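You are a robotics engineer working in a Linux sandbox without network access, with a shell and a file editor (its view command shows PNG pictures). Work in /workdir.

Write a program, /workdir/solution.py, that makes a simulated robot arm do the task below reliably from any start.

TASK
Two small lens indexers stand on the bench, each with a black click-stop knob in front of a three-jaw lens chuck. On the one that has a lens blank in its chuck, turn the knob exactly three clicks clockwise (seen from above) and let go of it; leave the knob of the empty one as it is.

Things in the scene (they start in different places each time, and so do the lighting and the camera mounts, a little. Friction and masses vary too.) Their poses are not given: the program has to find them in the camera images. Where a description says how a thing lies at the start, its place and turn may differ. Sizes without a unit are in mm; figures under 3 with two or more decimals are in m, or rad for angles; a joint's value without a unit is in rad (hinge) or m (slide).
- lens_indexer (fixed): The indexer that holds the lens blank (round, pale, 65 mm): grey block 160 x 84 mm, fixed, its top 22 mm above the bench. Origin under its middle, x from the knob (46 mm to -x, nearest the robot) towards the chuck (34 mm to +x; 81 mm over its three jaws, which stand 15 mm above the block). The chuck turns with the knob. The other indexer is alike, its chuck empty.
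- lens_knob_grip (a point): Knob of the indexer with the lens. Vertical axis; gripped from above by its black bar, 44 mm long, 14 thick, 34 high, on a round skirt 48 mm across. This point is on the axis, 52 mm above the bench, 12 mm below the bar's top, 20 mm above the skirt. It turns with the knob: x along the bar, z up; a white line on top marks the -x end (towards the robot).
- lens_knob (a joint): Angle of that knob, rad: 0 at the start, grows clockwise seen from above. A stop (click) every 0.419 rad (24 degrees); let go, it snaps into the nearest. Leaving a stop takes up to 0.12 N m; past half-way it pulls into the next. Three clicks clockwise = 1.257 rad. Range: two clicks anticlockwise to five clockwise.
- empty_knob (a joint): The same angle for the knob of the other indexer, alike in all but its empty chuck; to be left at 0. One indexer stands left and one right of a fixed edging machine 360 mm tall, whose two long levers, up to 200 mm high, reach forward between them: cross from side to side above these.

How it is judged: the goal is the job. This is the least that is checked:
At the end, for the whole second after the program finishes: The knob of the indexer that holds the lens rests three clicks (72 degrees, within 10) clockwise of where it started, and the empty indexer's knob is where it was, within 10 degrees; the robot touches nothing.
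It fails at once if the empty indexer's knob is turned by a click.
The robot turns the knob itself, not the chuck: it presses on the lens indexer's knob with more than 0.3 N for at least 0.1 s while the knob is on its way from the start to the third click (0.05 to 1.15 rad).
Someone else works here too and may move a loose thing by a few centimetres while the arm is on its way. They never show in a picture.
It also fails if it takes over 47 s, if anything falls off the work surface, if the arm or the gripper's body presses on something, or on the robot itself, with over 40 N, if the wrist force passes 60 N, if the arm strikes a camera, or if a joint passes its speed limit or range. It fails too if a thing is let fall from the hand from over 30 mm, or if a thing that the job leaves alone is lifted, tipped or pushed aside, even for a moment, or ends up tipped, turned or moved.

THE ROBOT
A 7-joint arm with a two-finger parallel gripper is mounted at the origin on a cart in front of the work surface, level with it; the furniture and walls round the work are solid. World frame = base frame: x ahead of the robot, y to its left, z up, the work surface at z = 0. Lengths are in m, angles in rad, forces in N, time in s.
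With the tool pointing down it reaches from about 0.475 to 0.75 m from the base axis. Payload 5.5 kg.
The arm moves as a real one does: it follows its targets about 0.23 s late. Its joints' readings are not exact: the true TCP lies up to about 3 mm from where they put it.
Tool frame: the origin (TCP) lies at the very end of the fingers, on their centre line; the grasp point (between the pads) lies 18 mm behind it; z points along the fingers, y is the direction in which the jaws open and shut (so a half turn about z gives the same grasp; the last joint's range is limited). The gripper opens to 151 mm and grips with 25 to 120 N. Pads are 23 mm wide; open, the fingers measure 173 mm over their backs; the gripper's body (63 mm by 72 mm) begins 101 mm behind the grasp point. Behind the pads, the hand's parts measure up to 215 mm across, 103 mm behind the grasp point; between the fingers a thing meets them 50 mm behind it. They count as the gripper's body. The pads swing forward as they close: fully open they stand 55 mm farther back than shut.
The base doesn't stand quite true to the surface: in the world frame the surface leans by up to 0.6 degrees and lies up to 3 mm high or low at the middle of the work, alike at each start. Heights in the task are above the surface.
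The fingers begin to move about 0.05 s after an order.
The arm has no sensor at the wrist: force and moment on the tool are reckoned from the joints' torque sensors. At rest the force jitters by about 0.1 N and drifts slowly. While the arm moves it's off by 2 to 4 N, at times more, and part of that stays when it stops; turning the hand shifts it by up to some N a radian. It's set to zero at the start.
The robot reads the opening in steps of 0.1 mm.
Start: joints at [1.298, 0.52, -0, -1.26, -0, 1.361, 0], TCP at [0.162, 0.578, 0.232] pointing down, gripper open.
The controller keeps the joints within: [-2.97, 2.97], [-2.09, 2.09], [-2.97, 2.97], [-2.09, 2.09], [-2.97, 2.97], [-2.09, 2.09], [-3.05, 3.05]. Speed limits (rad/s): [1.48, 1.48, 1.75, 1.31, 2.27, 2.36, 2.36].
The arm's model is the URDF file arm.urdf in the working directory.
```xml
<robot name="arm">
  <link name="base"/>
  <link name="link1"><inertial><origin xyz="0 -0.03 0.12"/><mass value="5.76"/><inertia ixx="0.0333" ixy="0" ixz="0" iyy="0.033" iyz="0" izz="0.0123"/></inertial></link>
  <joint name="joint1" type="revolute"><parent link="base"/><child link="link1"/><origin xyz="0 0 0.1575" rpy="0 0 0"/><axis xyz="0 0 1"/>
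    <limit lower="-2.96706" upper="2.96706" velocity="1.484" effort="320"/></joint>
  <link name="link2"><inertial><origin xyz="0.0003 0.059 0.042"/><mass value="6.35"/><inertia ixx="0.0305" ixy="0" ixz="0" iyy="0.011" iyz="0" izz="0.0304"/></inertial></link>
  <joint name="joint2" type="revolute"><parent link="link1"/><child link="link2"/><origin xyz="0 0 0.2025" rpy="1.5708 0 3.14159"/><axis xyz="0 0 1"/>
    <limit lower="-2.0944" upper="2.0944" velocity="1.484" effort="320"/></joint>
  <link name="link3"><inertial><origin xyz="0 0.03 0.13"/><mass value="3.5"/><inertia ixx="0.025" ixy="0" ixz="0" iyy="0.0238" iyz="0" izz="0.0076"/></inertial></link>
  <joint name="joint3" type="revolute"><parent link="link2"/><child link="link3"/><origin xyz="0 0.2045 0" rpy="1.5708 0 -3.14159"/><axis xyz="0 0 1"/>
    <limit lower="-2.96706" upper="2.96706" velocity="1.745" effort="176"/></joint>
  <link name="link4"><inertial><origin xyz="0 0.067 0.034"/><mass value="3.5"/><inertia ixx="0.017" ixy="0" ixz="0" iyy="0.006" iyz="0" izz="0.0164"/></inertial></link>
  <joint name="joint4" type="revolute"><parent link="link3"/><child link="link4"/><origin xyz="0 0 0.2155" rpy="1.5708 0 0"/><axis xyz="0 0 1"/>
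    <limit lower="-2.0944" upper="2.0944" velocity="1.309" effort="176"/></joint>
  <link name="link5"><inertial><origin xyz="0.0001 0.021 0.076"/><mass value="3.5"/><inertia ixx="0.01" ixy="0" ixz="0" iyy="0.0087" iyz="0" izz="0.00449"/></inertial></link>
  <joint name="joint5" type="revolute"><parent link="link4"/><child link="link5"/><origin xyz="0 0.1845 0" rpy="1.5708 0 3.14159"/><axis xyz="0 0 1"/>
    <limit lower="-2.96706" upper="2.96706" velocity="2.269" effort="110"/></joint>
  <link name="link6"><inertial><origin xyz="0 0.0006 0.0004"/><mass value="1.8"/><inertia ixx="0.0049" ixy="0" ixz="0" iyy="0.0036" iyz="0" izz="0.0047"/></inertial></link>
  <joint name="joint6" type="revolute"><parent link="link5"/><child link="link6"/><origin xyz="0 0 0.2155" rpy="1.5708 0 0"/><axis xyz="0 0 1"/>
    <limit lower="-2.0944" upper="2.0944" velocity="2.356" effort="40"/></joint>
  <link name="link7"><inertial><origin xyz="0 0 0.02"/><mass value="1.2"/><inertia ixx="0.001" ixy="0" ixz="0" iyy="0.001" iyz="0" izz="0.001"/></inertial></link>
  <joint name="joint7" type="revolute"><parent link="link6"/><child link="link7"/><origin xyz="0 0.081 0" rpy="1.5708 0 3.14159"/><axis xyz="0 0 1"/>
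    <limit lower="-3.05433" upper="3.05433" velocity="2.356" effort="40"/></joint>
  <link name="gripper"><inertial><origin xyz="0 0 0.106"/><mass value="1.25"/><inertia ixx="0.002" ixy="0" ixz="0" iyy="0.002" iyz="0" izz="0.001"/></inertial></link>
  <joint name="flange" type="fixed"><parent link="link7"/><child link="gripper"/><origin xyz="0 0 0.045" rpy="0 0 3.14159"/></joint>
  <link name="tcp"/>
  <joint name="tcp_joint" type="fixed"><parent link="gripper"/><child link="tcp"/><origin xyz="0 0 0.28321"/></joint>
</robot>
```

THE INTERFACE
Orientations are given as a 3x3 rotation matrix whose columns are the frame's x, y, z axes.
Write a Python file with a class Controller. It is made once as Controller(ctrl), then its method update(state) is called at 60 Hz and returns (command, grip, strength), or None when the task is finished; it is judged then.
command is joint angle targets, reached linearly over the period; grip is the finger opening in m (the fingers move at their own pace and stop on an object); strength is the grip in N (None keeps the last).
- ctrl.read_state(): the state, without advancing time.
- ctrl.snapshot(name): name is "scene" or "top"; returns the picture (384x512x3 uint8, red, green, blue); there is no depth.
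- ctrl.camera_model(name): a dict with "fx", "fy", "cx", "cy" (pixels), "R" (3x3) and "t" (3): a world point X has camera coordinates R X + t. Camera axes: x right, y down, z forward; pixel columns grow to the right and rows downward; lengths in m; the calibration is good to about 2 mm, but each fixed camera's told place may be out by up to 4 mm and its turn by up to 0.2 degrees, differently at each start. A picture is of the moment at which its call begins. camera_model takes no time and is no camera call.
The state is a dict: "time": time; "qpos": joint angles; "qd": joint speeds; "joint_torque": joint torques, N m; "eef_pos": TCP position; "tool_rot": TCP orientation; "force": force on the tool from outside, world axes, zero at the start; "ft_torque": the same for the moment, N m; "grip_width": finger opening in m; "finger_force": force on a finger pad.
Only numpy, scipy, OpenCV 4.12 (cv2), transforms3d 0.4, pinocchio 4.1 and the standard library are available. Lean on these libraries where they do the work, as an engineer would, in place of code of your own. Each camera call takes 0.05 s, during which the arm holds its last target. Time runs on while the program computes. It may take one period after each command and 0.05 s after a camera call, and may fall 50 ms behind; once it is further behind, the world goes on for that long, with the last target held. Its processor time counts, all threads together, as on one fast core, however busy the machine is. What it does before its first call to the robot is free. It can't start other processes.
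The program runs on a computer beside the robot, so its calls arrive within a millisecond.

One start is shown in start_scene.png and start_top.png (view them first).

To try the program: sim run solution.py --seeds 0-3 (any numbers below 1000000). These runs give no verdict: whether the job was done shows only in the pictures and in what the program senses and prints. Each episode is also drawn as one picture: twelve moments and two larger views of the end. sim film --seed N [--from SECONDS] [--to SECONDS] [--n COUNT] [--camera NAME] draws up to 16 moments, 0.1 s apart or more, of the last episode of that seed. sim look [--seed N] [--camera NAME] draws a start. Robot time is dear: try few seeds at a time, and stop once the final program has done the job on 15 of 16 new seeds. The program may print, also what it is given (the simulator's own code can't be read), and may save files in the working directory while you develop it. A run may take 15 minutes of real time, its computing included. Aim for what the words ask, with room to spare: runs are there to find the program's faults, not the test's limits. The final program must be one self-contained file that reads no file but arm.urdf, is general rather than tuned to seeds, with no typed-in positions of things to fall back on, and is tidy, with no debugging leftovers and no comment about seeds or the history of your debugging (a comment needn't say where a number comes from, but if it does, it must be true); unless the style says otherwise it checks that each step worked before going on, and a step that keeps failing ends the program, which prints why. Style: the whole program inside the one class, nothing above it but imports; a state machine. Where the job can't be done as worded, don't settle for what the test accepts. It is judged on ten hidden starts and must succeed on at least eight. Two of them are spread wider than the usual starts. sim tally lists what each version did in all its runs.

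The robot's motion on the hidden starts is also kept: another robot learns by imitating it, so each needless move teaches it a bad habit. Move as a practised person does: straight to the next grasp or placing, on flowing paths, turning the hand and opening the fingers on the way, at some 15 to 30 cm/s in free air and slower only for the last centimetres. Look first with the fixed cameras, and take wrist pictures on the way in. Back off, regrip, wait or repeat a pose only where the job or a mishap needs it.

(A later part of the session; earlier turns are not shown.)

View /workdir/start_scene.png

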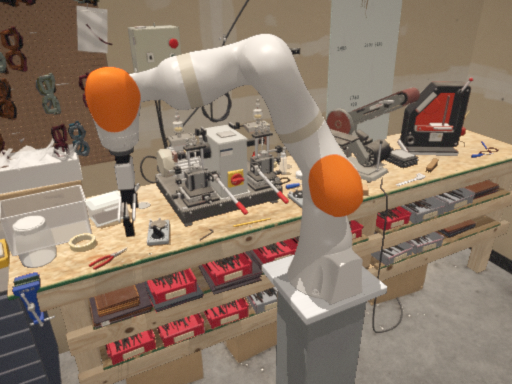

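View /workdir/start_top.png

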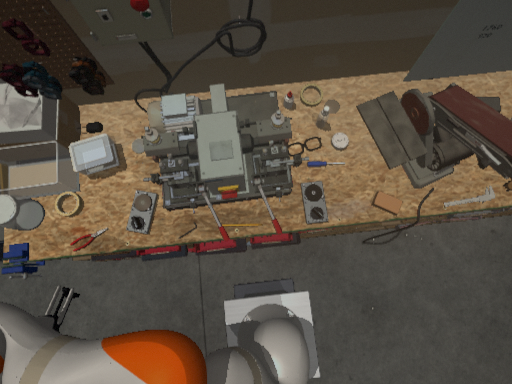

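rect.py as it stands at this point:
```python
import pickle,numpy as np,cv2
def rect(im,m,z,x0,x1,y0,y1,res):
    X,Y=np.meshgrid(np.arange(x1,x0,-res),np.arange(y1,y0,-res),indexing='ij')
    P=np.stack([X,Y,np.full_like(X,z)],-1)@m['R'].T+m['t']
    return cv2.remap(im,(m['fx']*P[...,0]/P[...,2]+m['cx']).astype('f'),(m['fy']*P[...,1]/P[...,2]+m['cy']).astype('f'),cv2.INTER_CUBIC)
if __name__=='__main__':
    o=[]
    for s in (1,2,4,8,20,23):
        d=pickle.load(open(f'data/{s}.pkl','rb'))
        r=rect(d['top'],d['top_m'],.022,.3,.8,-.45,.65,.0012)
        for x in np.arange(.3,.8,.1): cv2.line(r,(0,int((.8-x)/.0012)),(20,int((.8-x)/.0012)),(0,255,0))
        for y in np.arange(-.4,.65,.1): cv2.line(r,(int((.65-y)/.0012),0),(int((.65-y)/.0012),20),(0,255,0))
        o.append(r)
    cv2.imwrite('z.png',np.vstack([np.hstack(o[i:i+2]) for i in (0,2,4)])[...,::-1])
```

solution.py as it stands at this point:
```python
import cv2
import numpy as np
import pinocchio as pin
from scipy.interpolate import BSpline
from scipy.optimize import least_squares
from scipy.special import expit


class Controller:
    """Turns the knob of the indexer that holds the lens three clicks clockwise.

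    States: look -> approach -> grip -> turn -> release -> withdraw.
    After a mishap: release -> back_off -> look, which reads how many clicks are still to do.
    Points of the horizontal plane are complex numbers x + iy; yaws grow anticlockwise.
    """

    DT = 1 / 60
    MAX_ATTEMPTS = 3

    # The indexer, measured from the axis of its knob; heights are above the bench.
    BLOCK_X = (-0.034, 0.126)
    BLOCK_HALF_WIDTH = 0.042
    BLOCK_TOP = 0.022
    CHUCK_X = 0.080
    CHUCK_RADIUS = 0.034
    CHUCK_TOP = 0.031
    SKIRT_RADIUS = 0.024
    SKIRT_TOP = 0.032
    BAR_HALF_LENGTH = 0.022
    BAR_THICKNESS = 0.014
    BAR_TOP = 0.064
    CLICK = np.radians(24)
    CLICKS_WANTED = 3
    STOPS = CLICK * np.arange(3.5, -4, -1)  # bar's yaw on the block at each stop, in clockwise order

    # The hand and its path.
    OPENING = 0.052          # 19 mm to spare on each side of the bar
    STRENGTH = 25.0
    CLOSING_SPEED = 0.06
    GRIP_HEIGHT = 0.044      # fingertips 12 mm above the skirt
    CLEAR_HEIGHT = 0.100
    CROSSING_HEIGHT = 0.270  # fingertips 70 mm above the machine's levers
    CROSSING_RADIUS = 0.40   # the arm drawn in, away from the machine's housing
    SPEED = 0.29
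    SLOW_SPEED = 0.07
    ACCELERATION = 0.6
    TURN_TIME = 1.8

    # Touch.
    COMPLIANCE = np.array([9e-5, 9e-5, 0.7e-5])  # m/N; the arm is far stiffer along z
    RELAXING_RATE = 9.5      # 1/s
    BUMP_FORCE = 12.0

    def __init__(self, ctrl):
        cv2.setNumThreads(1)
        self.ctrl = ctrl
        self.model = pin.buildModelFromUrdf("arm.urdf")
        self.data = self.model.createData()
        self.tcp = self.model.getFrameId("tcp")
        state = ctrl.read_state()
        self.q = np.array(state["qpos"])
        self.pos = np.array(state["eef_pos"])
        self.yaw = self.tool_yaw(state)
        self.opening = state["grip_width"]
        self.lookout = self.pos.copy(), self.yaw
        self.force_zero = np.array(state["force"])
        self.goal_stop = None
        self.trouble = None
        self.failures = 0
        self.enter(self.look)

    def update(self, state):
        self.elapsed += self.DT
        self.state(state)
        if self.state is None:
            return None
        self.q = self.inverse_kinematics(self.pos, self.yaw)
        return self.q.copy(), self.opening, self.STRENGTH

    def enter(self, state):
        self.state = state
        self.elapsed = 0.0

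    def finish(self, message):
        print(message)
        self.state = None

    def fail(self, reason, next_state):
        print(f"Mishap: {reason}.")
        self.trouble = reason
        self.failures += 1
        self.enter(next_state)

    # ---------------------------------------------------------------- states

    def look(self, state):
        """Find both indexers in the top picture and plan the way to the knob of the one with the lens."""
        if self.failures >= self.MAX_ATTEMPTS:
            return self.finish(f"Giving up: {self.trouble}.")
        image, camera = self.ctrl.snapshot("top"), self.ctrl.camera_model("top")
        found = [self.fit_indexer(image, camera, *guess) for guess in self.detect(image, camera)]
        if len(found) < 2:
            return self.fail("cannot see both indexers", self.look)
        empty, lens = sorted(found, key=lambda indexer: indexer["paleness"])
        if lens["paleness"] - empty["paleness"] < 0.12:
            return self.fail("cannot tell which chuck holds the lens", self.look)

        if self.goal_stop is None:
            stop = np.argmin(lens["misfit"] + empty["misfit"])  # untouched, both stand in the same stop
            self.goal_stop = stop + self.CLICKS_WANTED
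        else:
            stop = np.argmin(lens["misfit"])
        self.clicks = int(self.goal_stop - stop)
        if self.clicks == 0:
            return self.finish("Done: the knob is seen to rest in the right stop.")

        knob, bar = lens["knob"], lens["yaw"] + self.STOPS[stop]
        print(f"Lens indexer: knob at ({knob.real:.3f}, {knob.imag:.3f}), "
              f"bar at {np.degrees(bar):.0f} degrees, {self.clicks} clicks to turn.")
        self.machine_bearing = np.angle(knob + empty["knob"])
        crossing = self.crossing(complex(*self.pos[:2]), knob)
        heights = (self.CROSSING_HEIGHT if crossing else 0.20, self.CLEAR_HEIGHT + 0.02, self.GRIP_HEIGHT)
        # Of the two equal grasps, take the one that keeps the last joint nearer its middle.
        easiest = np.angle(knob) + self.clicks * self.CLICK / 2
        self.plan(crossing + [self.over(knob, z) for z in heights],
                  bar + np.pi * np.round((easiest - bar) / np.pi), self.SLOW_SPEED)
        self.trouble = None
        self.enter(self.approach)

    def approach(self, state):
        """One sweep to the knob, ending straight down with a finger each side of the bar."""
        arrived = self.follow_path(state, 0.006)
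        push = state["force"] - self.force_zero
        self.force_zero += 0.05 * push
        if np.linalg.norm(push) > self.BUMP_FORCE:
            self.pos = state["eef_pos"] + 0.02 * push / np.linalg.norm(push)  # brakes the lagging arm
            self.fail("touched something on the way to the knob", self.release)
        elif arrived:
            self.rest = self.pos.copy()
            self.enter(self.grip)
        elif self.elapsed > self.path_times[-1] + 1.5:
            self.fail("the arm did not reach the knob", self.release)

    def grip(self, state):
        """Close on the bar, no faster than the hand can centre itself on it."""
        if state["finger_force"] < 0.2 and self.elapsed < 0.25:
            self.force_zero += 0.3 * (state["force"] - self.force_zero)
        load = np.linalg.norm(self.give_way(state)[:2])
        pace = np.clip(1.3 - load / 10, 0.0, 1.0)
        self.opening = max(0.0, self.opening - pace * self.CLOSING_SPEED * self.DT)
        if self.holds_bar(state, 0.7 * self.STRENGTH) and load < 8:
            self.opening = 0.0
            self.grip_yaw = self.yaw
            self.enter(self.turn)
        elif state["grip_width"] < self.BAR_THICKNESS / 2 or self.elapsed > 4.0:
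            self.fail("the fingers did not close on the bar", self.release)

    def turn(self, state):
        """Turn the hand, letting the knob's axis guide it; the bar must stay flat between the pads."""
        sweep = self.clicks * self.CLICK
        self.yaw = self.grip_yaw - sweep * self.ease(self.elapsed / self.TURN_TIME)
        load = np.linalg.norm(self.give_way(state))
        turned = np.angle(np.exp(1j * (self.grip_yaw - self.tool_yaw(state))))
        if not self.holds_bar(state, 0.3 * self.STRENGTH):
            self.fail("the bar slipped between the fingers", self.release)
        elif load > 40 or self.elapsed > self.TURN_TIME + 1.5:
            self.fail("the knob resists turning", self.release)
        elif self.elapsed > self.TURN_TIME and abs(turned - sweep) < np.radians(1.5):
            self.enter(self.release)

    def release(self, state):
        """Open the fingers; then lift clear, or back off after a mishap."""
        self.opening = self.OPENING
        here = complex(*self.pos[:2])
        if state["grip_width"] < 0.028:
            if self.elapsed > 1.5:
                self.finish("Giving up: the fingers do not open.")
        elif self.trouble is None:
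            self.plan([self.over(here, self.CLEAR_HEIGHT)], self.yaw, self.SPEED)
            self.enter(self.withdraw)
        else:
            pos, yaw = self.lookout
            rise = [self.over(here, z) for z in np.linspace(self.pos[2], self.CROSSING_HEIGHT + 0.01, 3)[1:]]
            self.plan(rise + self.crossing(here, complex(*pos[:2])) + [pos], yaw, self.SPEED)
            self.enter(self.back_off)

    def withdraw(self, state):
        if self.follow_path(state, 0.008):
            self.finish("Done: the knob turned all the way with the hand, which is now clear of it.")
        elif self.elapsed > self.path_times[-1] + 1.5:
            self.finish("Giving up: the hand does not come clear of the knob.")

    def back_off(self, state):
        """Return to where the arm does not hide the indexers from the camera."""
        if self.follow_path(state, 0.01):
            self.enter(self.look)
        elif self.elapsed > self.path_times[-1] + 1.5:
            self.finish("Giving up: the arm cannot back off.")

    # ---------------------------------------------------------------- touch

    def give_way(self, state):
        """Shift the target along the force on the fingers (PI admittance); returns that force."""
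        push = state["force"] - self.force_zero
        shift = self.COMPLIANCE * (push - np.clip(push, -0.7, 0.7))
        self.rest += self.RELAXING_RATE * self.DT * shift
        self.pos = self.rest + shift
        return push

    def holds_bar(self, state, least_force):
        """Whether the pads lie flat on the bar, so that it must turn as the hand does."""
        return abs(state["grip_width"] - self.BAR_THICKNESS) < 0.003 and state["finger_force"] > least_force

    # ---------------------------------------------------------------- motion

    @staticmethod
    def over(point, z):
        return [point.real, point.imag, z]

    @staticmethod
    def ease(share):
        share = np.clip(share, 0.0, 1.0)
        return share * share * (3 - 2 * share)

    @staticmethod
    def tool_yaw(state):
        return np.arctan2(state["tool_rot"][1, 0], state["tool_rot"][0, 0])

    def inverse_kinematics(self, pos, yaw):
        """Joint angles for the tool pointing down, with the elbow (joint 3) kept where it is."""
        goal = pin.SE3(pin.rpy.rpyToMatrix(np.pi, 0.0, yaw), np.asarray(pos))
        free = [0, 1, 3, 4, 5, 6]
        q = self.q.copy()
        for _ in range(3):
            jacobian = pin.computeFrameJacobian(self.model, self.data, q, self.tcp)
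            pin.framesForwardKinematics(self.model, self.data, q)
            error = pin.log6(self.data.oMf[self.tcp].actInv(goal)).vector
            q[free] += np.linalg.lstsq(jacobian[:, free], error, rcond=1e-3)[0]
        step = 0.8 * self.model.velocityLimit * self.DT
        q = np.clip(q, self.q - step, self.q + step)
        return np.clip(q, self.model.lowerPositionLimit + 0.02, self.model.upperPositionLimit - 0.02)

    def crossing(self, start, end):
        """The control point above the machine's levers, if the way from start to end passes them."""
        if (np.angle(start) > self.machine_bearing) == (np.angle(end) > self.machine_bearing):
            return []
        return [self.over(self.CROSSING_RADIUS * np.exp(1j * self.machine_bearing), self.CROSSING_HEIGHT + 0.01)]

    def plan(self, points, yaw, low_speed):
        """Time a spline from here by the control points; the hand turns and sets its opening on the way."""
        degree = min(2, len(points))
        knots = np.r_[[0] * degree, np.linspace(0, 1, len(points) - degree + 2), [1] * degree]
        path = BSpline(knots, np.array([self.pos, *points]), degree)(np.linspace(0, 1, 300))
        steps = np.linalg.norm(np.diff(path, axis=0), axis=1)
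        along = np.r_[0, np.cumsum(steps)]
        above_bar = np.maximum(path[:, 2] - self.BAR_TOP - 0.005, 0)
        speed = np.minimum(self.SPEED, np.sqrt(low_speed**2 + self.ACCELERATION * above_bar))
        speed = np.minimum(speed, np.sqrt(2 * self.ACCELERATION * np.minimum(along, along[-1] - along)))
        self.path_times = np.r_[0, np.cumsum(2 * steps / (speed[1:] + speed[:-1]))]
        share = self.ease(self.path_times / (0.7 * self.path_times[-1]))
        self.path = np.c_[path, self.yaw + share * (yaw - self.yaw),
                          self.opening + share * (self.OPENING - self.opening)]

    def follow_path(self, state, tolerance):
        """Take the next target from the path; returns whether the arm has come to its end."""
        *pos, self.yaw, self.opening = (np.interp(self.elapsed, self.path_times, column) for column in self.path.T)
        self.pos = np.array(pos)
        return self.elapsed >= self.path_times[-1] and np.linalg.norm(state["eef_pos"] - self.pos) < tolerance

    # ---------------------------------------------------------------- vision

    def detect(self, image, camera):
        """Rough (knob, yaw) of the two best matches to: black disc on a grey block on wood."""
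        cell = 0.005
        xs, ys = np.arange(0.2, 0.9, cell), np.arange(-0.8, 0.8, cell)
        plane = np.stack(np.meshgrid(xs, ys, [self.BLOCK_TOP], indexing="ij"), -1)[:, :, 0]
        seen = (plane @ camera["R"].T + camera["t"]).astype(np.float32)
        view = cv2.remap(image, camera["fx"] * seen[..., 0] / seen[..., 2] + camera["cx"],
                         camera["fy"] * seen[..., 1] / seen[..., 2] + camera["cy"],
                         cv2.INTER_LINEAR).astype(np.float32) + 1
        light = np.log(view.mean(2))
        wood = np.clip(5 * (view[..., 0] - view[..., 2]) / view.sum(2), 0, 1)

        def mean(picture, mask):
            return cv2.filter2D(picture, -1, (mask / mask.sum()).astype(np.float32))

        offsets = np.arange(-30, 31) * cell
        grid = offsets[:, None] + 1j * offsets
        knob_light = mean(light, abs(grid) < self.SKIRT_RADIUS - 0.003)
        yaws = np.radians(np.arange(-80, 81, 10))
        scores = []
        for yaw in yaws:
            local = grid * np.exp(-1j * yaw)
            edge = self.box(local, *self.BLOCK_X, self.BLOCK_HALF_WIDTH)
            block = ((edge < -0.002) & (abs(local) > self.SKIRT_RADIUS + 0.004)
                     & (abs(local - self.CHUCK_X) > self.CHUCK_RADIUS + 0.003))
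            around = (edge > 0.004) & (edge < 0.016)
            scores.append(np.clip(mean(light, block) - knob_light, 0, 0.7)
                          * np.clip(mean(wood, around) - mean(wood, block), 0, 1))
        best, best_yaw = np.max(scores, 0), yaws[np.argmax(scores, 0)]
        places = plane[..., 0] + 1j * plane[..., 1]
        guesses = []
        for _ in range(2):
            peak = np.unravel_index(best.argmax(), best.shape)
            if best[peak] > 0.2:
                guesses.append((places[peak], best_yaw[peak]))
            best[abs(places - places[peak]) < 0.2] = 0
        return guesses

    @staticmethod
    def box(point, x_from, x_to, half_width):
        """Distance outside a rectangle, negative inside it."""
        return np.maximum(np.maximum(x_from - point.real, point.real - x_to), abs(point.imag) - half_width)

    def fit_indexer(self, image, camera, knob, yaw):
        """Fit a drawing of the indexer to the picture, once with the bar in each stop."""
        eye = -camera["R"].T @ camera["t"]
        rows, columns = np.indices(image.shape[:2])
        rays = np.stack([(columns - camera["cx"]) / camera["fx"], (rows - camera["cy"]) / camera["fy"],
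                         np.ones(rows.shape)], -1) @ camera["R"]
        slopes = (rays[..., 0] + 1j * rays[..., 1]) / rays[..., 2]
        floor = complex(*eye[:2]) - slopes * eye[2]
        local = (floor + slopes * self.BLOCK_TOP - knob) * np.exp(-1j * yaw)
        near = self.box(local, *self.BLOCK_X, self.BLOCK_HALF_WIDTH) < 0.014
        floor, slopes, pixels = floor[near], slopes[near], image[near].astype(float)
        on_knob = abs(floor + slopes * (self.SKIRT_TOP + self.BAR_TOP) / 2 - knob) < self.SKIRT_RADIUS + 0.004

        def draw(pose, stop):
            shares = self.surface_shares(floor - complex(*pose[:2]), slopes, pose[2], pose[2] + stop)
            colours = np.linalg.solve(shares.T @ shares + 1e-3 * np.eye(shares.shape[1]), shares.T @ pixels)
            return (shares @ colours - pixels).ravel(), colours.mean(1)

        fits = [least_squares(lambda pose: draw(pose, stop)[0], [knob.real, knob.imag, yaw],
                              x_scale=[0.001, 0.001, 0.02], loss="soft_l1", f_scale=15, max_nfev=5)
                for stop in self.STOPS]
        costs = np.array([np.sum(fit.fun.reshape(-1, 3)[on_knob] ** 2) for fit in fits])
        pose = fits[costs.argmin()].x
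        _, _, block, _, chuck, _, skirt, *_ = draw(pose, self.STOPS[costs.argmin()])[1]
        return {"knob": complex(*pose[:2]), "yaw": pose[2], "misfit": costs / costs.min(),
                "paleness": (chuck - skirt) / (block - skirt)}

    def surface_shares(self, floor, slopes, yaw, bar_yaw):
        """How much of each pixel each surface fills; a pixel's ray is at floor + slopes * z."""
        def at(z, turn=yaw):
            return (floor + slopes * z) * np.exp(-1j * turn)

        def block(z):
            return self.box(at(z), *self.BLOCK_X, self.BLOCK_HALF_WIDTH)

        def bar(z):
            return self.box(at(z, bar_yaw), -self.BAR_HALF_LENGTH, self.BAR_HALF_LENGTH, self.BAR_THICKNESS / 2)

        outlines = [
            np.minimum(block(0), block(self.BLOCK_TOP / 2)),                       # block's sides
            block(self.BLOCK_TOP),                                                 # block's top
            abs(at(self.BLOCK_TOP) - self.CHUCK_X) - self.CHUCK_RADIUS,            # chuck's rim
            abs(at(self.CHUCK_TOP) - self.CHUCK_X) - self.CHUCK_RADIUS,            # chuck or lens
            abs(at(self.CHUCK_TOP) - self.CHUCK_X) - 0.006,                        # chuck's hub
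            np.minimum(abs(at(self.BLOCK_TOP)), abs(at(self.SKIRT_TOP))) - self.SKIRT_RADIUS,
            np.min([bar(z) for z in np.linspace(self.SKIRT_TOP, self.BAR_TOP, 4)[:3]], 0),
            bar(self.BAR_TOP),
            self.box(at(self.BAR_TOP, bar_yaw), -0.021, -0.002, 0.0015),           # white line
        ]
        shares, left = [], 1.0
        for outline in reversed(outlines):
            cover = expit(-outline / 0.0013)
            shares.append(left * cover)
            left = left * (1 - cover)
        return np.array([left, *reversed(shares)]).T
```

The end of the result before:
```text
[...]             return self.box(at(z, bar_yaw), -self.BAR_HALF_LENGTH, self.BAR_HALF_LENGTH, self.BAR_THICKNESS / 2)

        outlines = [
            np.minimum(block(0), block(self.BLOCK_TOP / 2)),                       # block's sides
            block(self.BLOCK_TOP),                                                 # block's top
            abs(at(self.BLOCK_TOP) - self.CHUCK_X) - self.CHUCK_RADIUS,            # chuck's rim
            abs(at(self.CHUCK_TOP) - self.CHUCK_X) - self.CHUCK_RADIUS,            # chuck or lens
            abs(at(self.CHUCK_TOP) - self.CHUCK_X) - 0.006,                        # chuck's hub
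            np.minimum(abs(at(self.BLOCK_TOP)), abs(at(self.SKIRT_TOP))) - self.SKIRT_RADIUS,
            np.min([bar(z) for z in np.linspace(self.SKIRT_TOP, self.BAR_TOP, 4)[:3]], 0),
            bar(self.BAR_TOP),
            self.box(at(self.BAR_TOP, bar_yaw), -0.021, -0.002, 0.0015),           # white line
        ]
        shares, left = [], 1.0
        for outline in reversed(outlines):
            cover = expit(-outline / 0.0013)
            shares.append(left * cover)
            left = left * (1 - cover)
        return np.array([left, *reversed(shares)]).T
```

```bash
cd /workdir; f=$(sim film --seed 2003 --from 2.2 --to 7.0 --n 6 --camera scene | grep -o '/workdir[^ ]*png'); cp $f z.png; python - <<'E'
import pickle,cv2,numpy as np
print(cv2.imread('z.png').shape)
# side spindle tip: its ray in the top view, at several heights
d=pickle.load(open('data/4.pkl','rb'));m=d['top_m'];s=d['scene_m'];C=-m['R'].T@m['t']
im=cv2.resize(d['scene'][140:220,145:225],None,fx=10,fy=10,interpolation=cv2.INTER_CUBIC)
for u,v,col in((144.3,177.5,(0,255,0)),(155,177,(0,255,255))):
  r=np.array([(u-m['cx'])/m['fx'],(v-m['cy'])/m['fy'],1])@m['R']
  for z in (.08,.12,.16,.2):
    P=C+r*(z-C[2])/r[2];Q=s['R']@P+s['t'];p=(s['fx']*Q[0]/Q[2]+s['cx'],s['fy']*Q[1]/Q[2]+s['cy']);print(P.round(3))
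    cv2.circle(im,(int((p[0]-145+.5)*10),int((p[1]-140+.5)*10)),4,col,-1)
cv2.imwrite('z2.png',im[...,::-1])
E
```

View /workdir/z.png

View /workdir/z2.png

```text
(600, 1200, 3)
[0.615 0.407 0.08 ]
[0.605 0.394 0.12 ]
[0.595 0.38  0.16 ]
[0.586 0.367 0.2  ]
[0.616 0.367 0.08 ]
[0.606 0.355 0.12 ]
[0.596 0.343 0.16 ]
[0.586 0.331 0.2  ]
```

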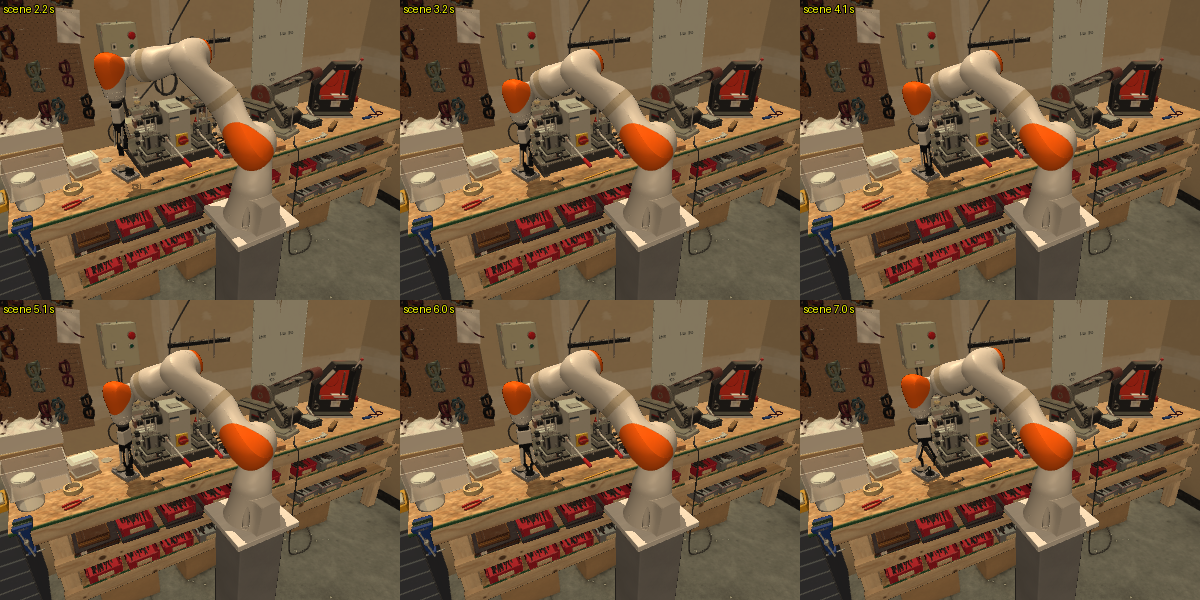

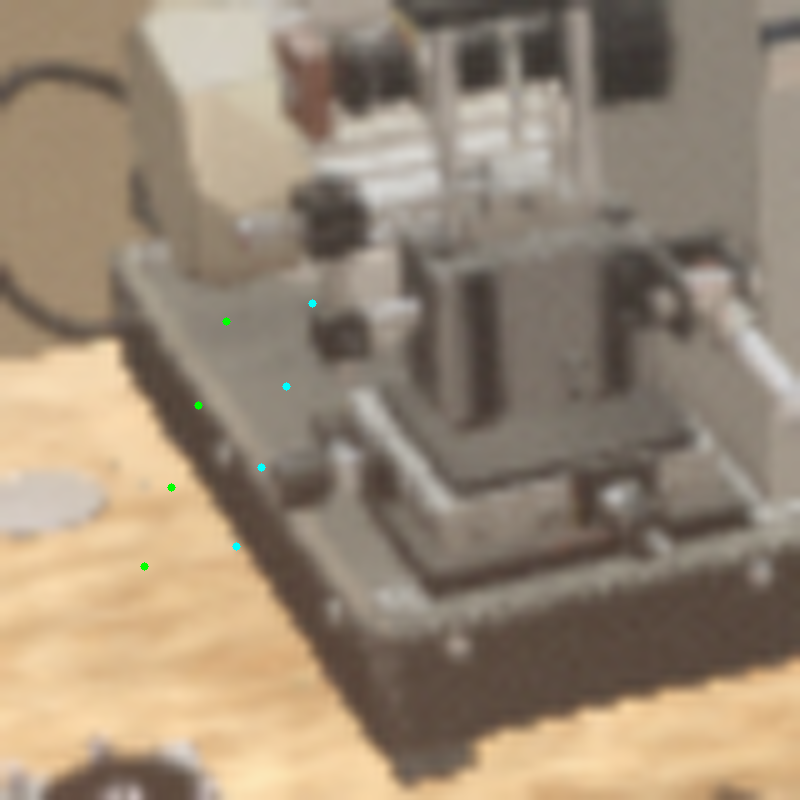

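```bash
cd /workdir; python - <<'E'
s=open('solution.py').read()
def rep(a,b):
    global s
    assert a in s,a
    s=s.replace(a,b)
rep('''        crossing = self.crossing(complex(*self.pos[:2]), knob)
        heights = (self.CROSSING_HEIGHT if crossing else 0.20, self.CLEAR_HEIGHT + 0.02, self.GRIP_HEIGHT)
''','''        way = self.crossing(complex(*self.pos[:2]), knob)
        if way:  # stay drawn in until past the machine's side
            way.append([(way[0][0] + knob.real) / 2, knob.imag, self.CROSSING_HEIGHT])
''')
rep("self.plan(crossing + [self.over(knob, z) for z in heights],","self.plan(way + [self.over(knob, z) for z in (self.DESCENT_HEIGHT, self.CLEAR_HEIGHT, self.GRIP_HEIGHT)],")
rep("    CLEAR_HEIGHT = 0.100\n","    CLEAR_HEIGHT = 0.100\n    DESCENT_HEIGHT = 0.180\n")
rep("with the elbow (joint 3) kept where it is","with joint 3 kept where it is")
open('solution.py','w').write(s)
E
python - <<'E'
import solution,numpy as np
c=solution.Controller.__new__(solution.Controller)
for k in (.59-.286j,.42-.2j):
    c.pos=np.array([.162,.578,.232]);c.yaw=1.3;c.opening=.15;c.machine_bearing=np.angle(k+.48+.45j)
    w=c.crossing(.162+.578j,k);w.append([(w[0][0]+k.real)/2,k.imag,.27]);c.plan(w+[c.over(k,z) for z in(.18,.1,.044)],.6,.07)
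    print(np.c_[c.path_times,c.path][60::20].round(3))
E
rm -f audit/*; cat solution.py audit.txt > audit.py; sim run audit.py --seeds 3000-3007 | grep -v -e drawn -e printed
```

```text
[[ 2.525  0.418 -0.031  0.275  0.715  0.068]
 [ 2.906  0.451 -0.136  0.274  0.64   0.058]
 [ 3.177  0.477 -0.21   0.267  0.609  0.053]
 [ 3.374  0.503 -0.259  0.254  0.6    0.052]
 [ 3.514  0.529 -0.283  0.236  0.6    0.052]
 [ 3.633  0.554 -0.286  0.212  0.6    0.052]
 [ 3.738  0.573 -0.286  0.189  0.6    0.052]
 [ 3.835  0.585 -0.286  0.166  0.6    0.052]
 [ 3.93   0.59  -0.286  0.145  0.6    0.052]
 [ 4.036  0.59  -0.286  0.122  0.6    0.052]
 [ 4.179  0.59  -0.286  0.098  0.6    0.052]
 [ 4.411  0.59  -0.286  0.071  0.6    0.052]]
[[ 2.298  0.382  0.026  0.275  0.71   0.067]
 [ 2.626  0.395 -0.067  0.274  0.64   0.058]
 [ 2.853  0.4   -0.133  0.267  0.61   0.053]
 [ 3.01   0.405 -0.176  0.254  0.601  0.052]
 [ 3.111  0.409 -0.198  0.236  0.6    0.052]
 [ 3.194  0.414 -0.2    0.212  0.6    0.052]
 [ 3.276  0.417 -0.2    0.189  0.6    0.052]
 [ 3.362  0.419 -0.2    0.166  0.6    0.052]
 [ 3.455  0.42  -0.2    0.145  0.6    0.052]
 [ 3.561  0.42  -0.2    0.122  0.6    0.052]
 [ 3.703  0.42  -0.2    0.098  0.6    0.052]
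 [ 3.936  0.42  -0.2    0.071  0.6    0.052]]
seed 3000: ran (10.91 s, 0.66 s of it while the program computed)
  peaks (forces smoothed over 0.04 s; joint_speed as a share of its limit): {'wrist_N': 20.08, 'joint_speed': 0.8}
    Lens indexer: knob at (0.447, 0.521), bar at 16 degrees, 3 clicks to turn.
    Done: the knob turned all the way with the hand, which is now clear of it.
    AUDIT end 7.1 s, approach force 3.9, grip 1.4 s, centring 8.4 mm, orbit 1.1 mm
    AUDIT empty stop 2 lens stop 5 goal 5
seed 3001: ran (10.4 s, 0.62 s of it while the program computed)
  peaks (forces smoothed over 0.04 s; joint_speed as a share of its limit): {'wrist_N': 13.09, 'joint_speed': 0.78}
    Lens indexer: knob at (0.457, 0.437), bar at 30 degrees, 3 clicks to turn.
    Done: the knob turned all the way with the hand, which is now clear of it.
    AUDIT end 6.5 s, approach force 2.9, grip 0.7 s, centring 0.8 mm, orbit 0.0 mm
    AUDIT empty stop 2 lens stop 5 goal 5
seed 3002: ran (10.75 s, 0.68 s of it while the program computed)
  peaks (forces smoothed over 0.04 s; joint_speed as a share of its limit): {'wrist_N': 16.93, 'joint_speed': 0.67}
    Lens indexer: knob at (0.462, 0.454), bar at 47 degrees, 3 clicks to turn.
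    Done: the knob turned all the way with the hand, which is now clear of it.
    AUDIT end 6.8 s, approach force 2.9, grip 1.0 s, centring 3.8 mm, orbit 4.3 mm
    AUDIT empty stop 2 lens stop 5 goal 5
seed 3003: ran (14.58 s, 0.67 s of it while the program computed)
  peaks (forces smoothed over 0.04 s; joint_speed as a share of its limit): {'wrist_N': 11.19, 'joint_speed': 0.52}
    Lens indexer: knob at (0.460, -0.252), bar at 24 degrees, 3 clicks to turn.
    Done: the knob turned all the way with the hand, which is now clear of it.
    AUDIT end 8.7 s, approach force 3.3, grip 0.7 s, centring 0.2 mm, orbit 3.1 mm
    AUDIT empty stop 2 lens stop 5 goal 5
seed 3004: ran (14.54 s, 0.64 s of it while the program computed)
  peaks (forces smoothed over 0.04 s; joint_speed as a share of its limit): {'wrist_N': 10.44, 'joint_speed': 0.51}
    Lens indexer: knob at (0.529, -0.219), bar at 41 degrees, 3 clicks to turn.
    Done: the knob turned all the way with the hand, which is now clear of it.
    AUDIT end 8.7 s, approach force 3.2, grip 0.8 s, centring 1.4 mm, orbit 5.0 mm
    AUDIT empty stop 2 lens stop 5 goal 5
seed 3005: ran (10.94 s, 0.64 s of it while the program computed)
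  peaks (forces smoothed over 0.04 s; joint_speed as a share of its limit): {'wrist_N': 13.7, 'joint_speed': 0.46}
    Lens indexer: knob at (0.534, 0.416), bar at 68 degrees, 3 clicks to turn.
    Done: the knob turned all the way with the hand, which is now clear of it.
    AUDIT end 6.8 s, approach force 2.6, grip 0.7 s, centring 0.8 mm, orbit 2.6 mm
    AUDIT empty stop 2 lens stop 5 goal 5
seed 3006: ran (10.77 s, 0.64 s of it while the program computed)
  peaks (forces smoothed over 0.04 s; joint_speed as a share of its limit): {'wrist_N': 12.26, 'joint_speed': 0.79}
    Lens indexer: knob at (0.505, 0.438), bar at 13 degrees, 3 clicks to turn.
    Done: the knob turned all the way with the hand, which is now clear of it.
    AUDIT end 6.7 s, approach force 2.7, grip 0.8 s, centring 1.5 mm, orbit 0.7 mm
    AUDIT empty stop 2 lens stop 5 goal 5
seed 3007: ran (11.03 s, 0.65 s of it while the program computed)
  peaks (forces smoothed over 0.04 s; joint_speed as a share of its limit): {'wrist_N': 12.89, 'joint_speed': 0.65}
    Lens indexer: knob at (0.544, 0.415), bar at 33 degrees, 3 clicks to turn.
    Done: the knob turned all the way with the hand, which is now clear of it.
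    AUDIT end 6.8 s, approach force 2.6, grip 0.7 s, centring 1.0 mm, orbit 5.1 mm
    AUDIT empty stop 2 lens stop 5 goal 5
8 run
```

```bash
cd /workdir; sim run audit.py --seeds 3008-3015 | grep -v -e drawn -e printed; sim run solution.py --seeds 3016-3016; sim tally
python - <<'E'
import pickle,glob,cv2,numpy as np
from rect import rect
o=[]
for f in sorted(glob.glob('audit/*')):
    im,m,F=pickle.load(open(f,'rb'));col=[]
    for k in F[::-1]:
        c=k['knob']+.046*np.exp(1j*k['yaw'])
        r=rect(im,m,.05,c.real-.11,c.real+.11,c.imag-.11,c.imag+.11,.0006)
        col.append(cv2.warpAffine(r,cv2.getRotationMatrix2D((183,183),-np.degrees(k['yaw']),1),(366,366))[25:345,80:290])
    o.append((255*(np.vstack(col)/255)**.7).astype('uint8'))
cv2.imwrite('z.png',np.vstack([np.hstack(o[:8]),np.hstack(o[8:16])])[...,::-1])
E
```

View /workdir/z.png

```text
seed 3008: ran (15.45 s, 0.65 s of it while the program computed)
  peaks (forces smoothed over 0.04 s; joint_speed as a share of its limit): {'wrist_N': 19.04, 'joint_speed': 0.53}
    Lens indexer: knob at (0.464, -0.337), bar at 34 degrees, 3 clicks to turn.
    Done: the knob turned all the way with the hand, which is now clear of it.
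    AUDIT end 9.3 s, approach force 3.9, grip 1.1 s, centring 4.0 mm, orbit 2.8 mm
    AUDIT empty stop 2 lens stop 5 goal 5
seed 3009: ran (14.46 s, 0.66 s of it while the program computed)
  peaks (forces smoothed over 0.04 s; joint_speed as a share of its limit): {'wrist_N': 7.77, 'joint_speed': 0.5}
    Lens indexer: knob at (0.543, -0.203), bar at 28 degrees, 3 clicks to turn.
    Done: the knob turned all the way with the hand, which is now clear of it.
    AUDIT end 8.6 s, approach force 2.8, grip 0.7 s, centring 0.2 mm, orbit 1.6 mm
    AUDIT empty stop 2 lens stop 5 goal 5
seed 3010: ran (11.0 s, 0.65 s of it while the program computed)
  peaks (forces smoothed over 0.04 s; joint_speed as a share of its limit): {'wrist_N': 21.79, 'joint_speed': 0.8}
    Lens indexer: knob at (0.472, 0.480), bar at 12 degrees, 3 clicks to turn.
    Done: the knob turned all the way with the hand, which is now clear of it.
    AUDIT end 7.1 s, approach force 2.6, grip 1.3 s, centring 7.0 mm, orbit 0.3 mm
    AUDIT empty stop 2 lens stop 5 goal 5
seed 3011: ran (15.09 s, 0.64 s of it while the program computed)
  peaks (forces smoothed over 0.04 s; joint_speed as a share of its limit): {'wrist_N': 11.17, 'joint_speed': 0.53}
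    Lens indexer: knob at (0.487, -0.328), bar at 33 degrees, 3 clicks to turn.
    Done: the knob turned all the way with the hand, which is now clear of it.
    AUDIT end 9.0 s, approach force 3.3, grip 0.7 s, centring 0.0 mm, orbit 5.0 mm
    AUDIT empty stop 2 lens stop 5 goal 5
seed 3012: ran (10.77 s, 0.62 s of it while the program computed)
  peaks (forces smoothed over 0.04 s; joint_speed as a share of its limit): {'wrist_N': 10.69, 'joint_speed': 0.79}
    Lens indexer: knob at (0.521, 0.442), bar at 15 degrees, 3 clicks to turn.
    Done: the knob turned all the way with the hand, which is now clear of it.
    AUDIT end 6.7 s, approach force 2.6, grip 0.7 s, centring 0.6 mm, orbit 2.7 mm
    AUDIT empty stop 2 lens stop 5 goal 5
seed 3013: ran (11.06 s, 0.66 s of it while the program computed)
  peaks (forces smoothed over 0.04 s; joint_speed as a share of its limit): {'wrist_N': 19.37, 'joint_speed': 0.79}
    Lens indexer: knob at (0.508, 0.474), bar at 14 degrees, 3 clicks to turn.
    Done: the knob turned all the way with the hand, which is now clear of it.
    AUDIT end 7.0 s, approach force 3.6, grip 1.1 s, centring 4.8 mm, orbit 8.2 mm
    AUDIT empty stop 2 lens stop 5 goal 5
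seed 3014: ran (10.87 s, 0.67 s of it while the program computed)
  peaks (forces smoothed over 0.04 s; joint_speed as a share of its limit): {'wrist_N': 17.22, 'joint_speed': 0.65}
    Lens indexer: knob at (0.442, 0.438), bar at 53 degrees, 3 clicks to turn.
    Done: the knob turned all the way with the hand, which is now clear of it.
    AUDIT end 7.0 s, approach force 2.8, grip 1.2 s, centring 5.8 mm, orbit 7.8 mm
    AUDIT empty stop 2 lens stop 5 goal 5
seed 3015: ran (10.94 s, 0.66 s of it while the program computed)
  peaks (forces smoothed over 0.04 s; joint_speed as a share of its limit): {'wrist_N': 19.88, 'joint_speed': 0.79}
    Lens indexer: knob at (0.471, 0.483), bar at 29 degrees, 3 clicks to turn.
    Done: the knob turned all the way with the hand, which is now clear of it.
    AUDIT end 7.0 s, approach force 2.7, grip 1.2 s, centring 6.1 mm, orbit 0.8 mm
    AUDIT empty stop 2 lens stop 5 goal 5
8 run
seed 3016: ran (10.49 s, 0.29 s of it while the program computed)
  peaks (forces smoothed over 0.04 s; joint_speed as a share of its limit): {'wrist_N': 20.26, 'joint_speed': 0.53}
  printed:
    Lens indexer: knob at (0.431, -0.370), bar at 47 degrees, 3 clicks to turn.
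    Done: the knob turned all the way with the hand, which is now clear of it.
seed 3016 drawn, picture: /workdir/pics/film_57_3016.png
1 run
version 1, probe.py: 1 runs, on seeds 0; peak wrist force 0 N, highest fall 0 mm, largest shift of a thing to be left alone 0 mm
version 2, probe.py: 10 runs, on seeds 1-8,20,23; peak wrist force 0 N, highest fall 0 mm, largest shift of a thing to be left alone 0 mm
version 3, dev.py: 2 runs, on seeds 1-2; peak wrist force 31 N, highest fall 0 mm, largest shift of a thing to be left alone 0 mm
version 4, dev.py: 3 runs, on seeds 1-2,23; peak wrist force 17 N, highest fall 0 mm, largest shift of a thing to be left alone 0 mm
version 5, fault.py: 2 runs, on seeds 3-4; peak wrist force 18 N, highest fall 0 mm, largest shift of a thing to be left alone 0 mm
version 6, fault.py: 2 runs, on seeds 5-6; peak wrist force 70 N, highest fall 0 mm, largest shift of a thing to be left alone 0 mm
version 7, fault.py: 2 runs, on seeds 5-6; peak wrist force 64 N, highest fall 0 mm, largest shift of a thing to be left alone 0 mm
version 8, fault.py: 2 runs, on seeds 5-6; peak wrist force 23 N, highest fall 0 mm, largest shift of a thing to be left alone 0 mm
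version 9, audit.py: 8 runs, on seeds 1000-1007; peak wrist force 20 N, highest fall 0 mm, largest shift of a thing to be left alone 0 mm
version 10, audit.py: 8 runs, on seeds 2000-2007; peak wrist force 20 N, highest fall 0 mm, largest shift of a thing to be left alone 0 mm
version 11, audit.py: 16 runs, on seeds 3000-3015; peak wrist force 22 N, highest fall 0 mm, largest shift of a thing to be left alone 0 mm
version 12, solution.py as it stands: 1 runs, on seeds 3016; peak wrist force 20 N, highest fall 0 mm, largest shift of a thing to be left alone 0 mm
```

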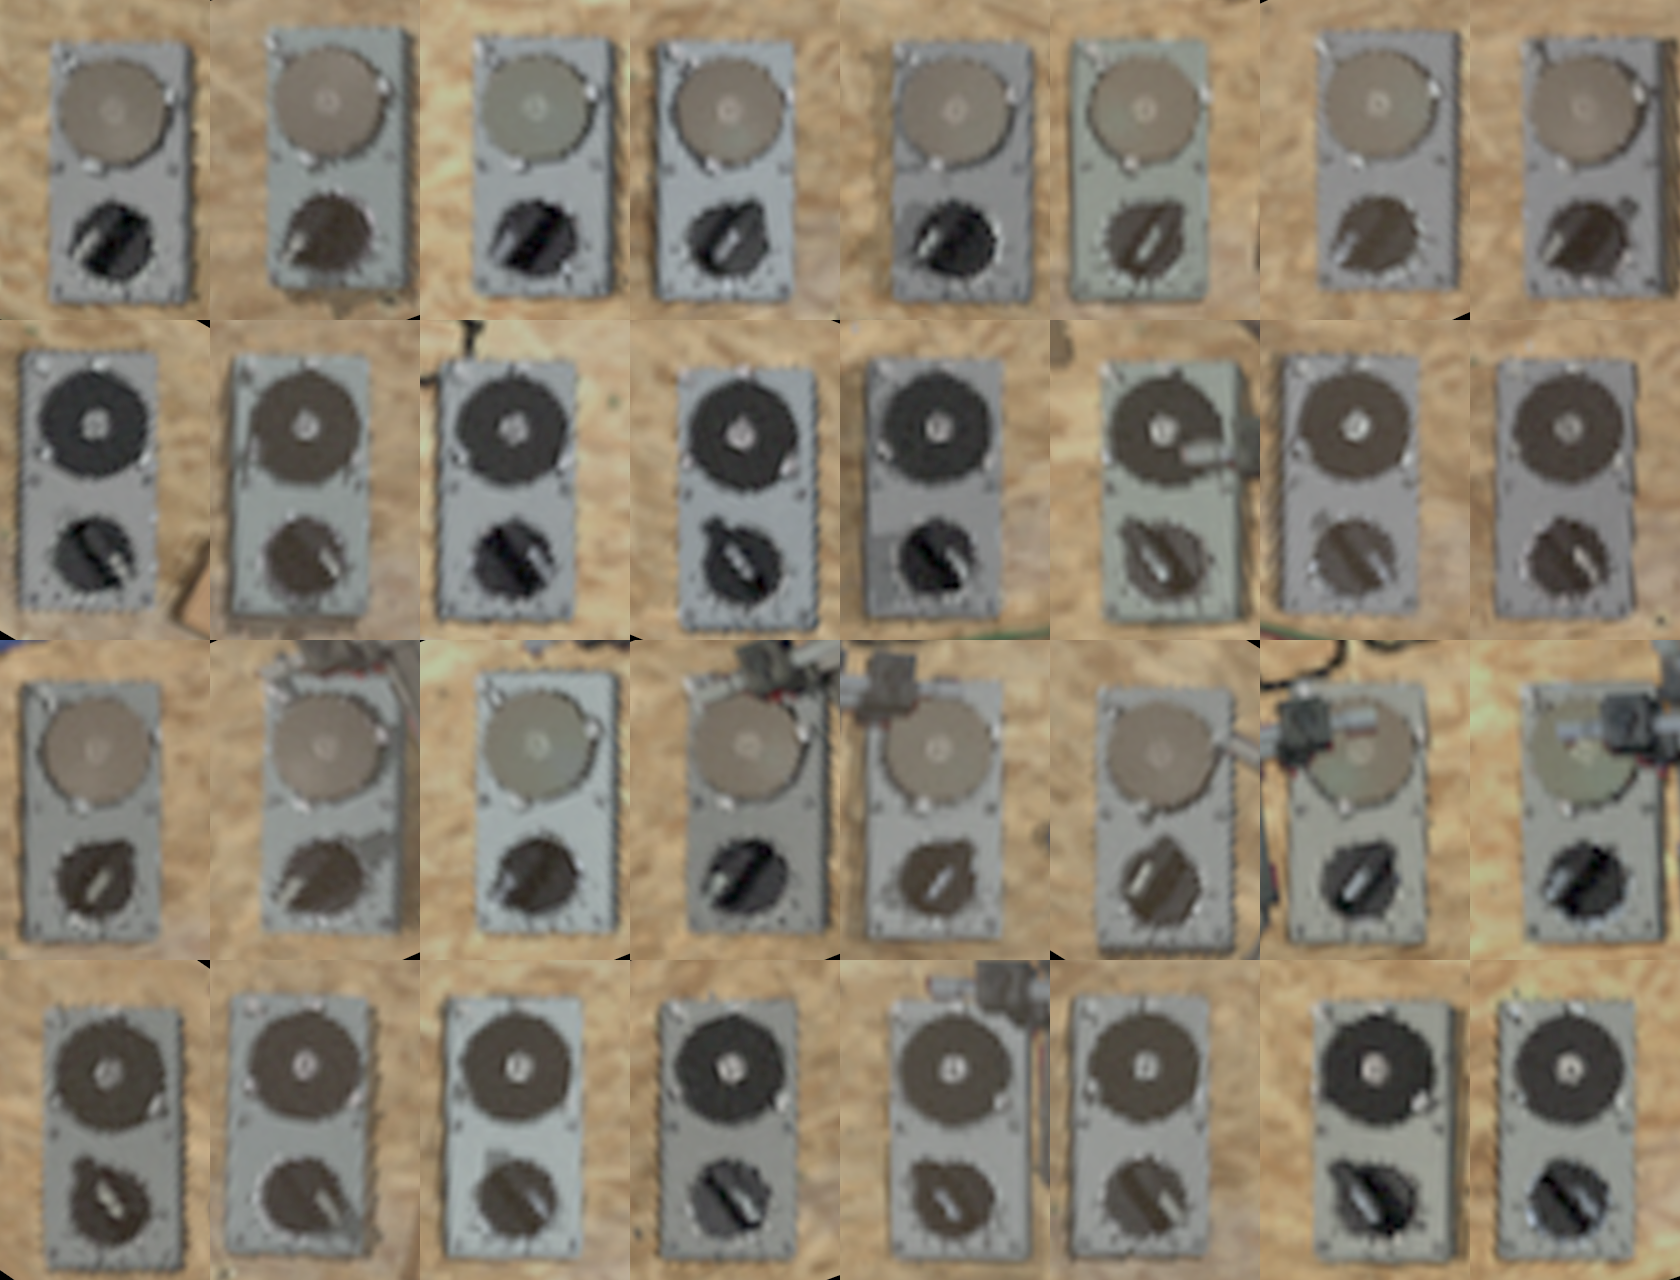

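```bash
cd /workdir; python - <<'E'
import pickle,glob
for f in sorted(glob.glob('audit/*')):
    _,_,F=pickle.load(open(f,'rb'));print(f,'empty %.2f lens %.2f'%(F[0]['paleness'],F[1]['paleness']))
E
grep -n -i -E "seed|debug|audit" solution.py; head -c $(stat -c%s solution.py) audit.py | cmp - solution.py && echo same
```

```text
audit/0.442_0.438.pkl empty -0.07 lens 0.56
audit/0.447_0.522.pkl empty 0.04 lens 0.63
audit/0.457_0.437.pkl empty -0.01 lens 0.62
audit/0.460_-0.253.pkl empty 0.02 lens 0.50
audit/0.462_0.454.pkl empty -0.01 lens 0.77
audit/0.464_-0.336.pkl empty -0.10 lens 0.58
audit/0.472_0.480.pkl empty -0.14 lens 0.60
audit/0.472_0.483.pkl empty -0.01 lens 0.65
audit/0.487_-0.328.pkl empty 0.07 lens 0.64
audit/0.506_0.438.pkl empty -0.01 lens 0.58
audit/0.508_0.474.pkl empty -0.00 lens 0.51
audit/0.521_0.442.pkl empty -0.31 lens 0.74
audit/0.529_-0.219.pkl empty 0.03 lens 0.60
audit/0.533_0.416.pkl empty -0.07 lens 0.51
audit/0.543_-0.203.pkl empty -0.13 lens 0.55
audit/0.544_0.414.pkl empty -0.08 lens 0.62
same
```

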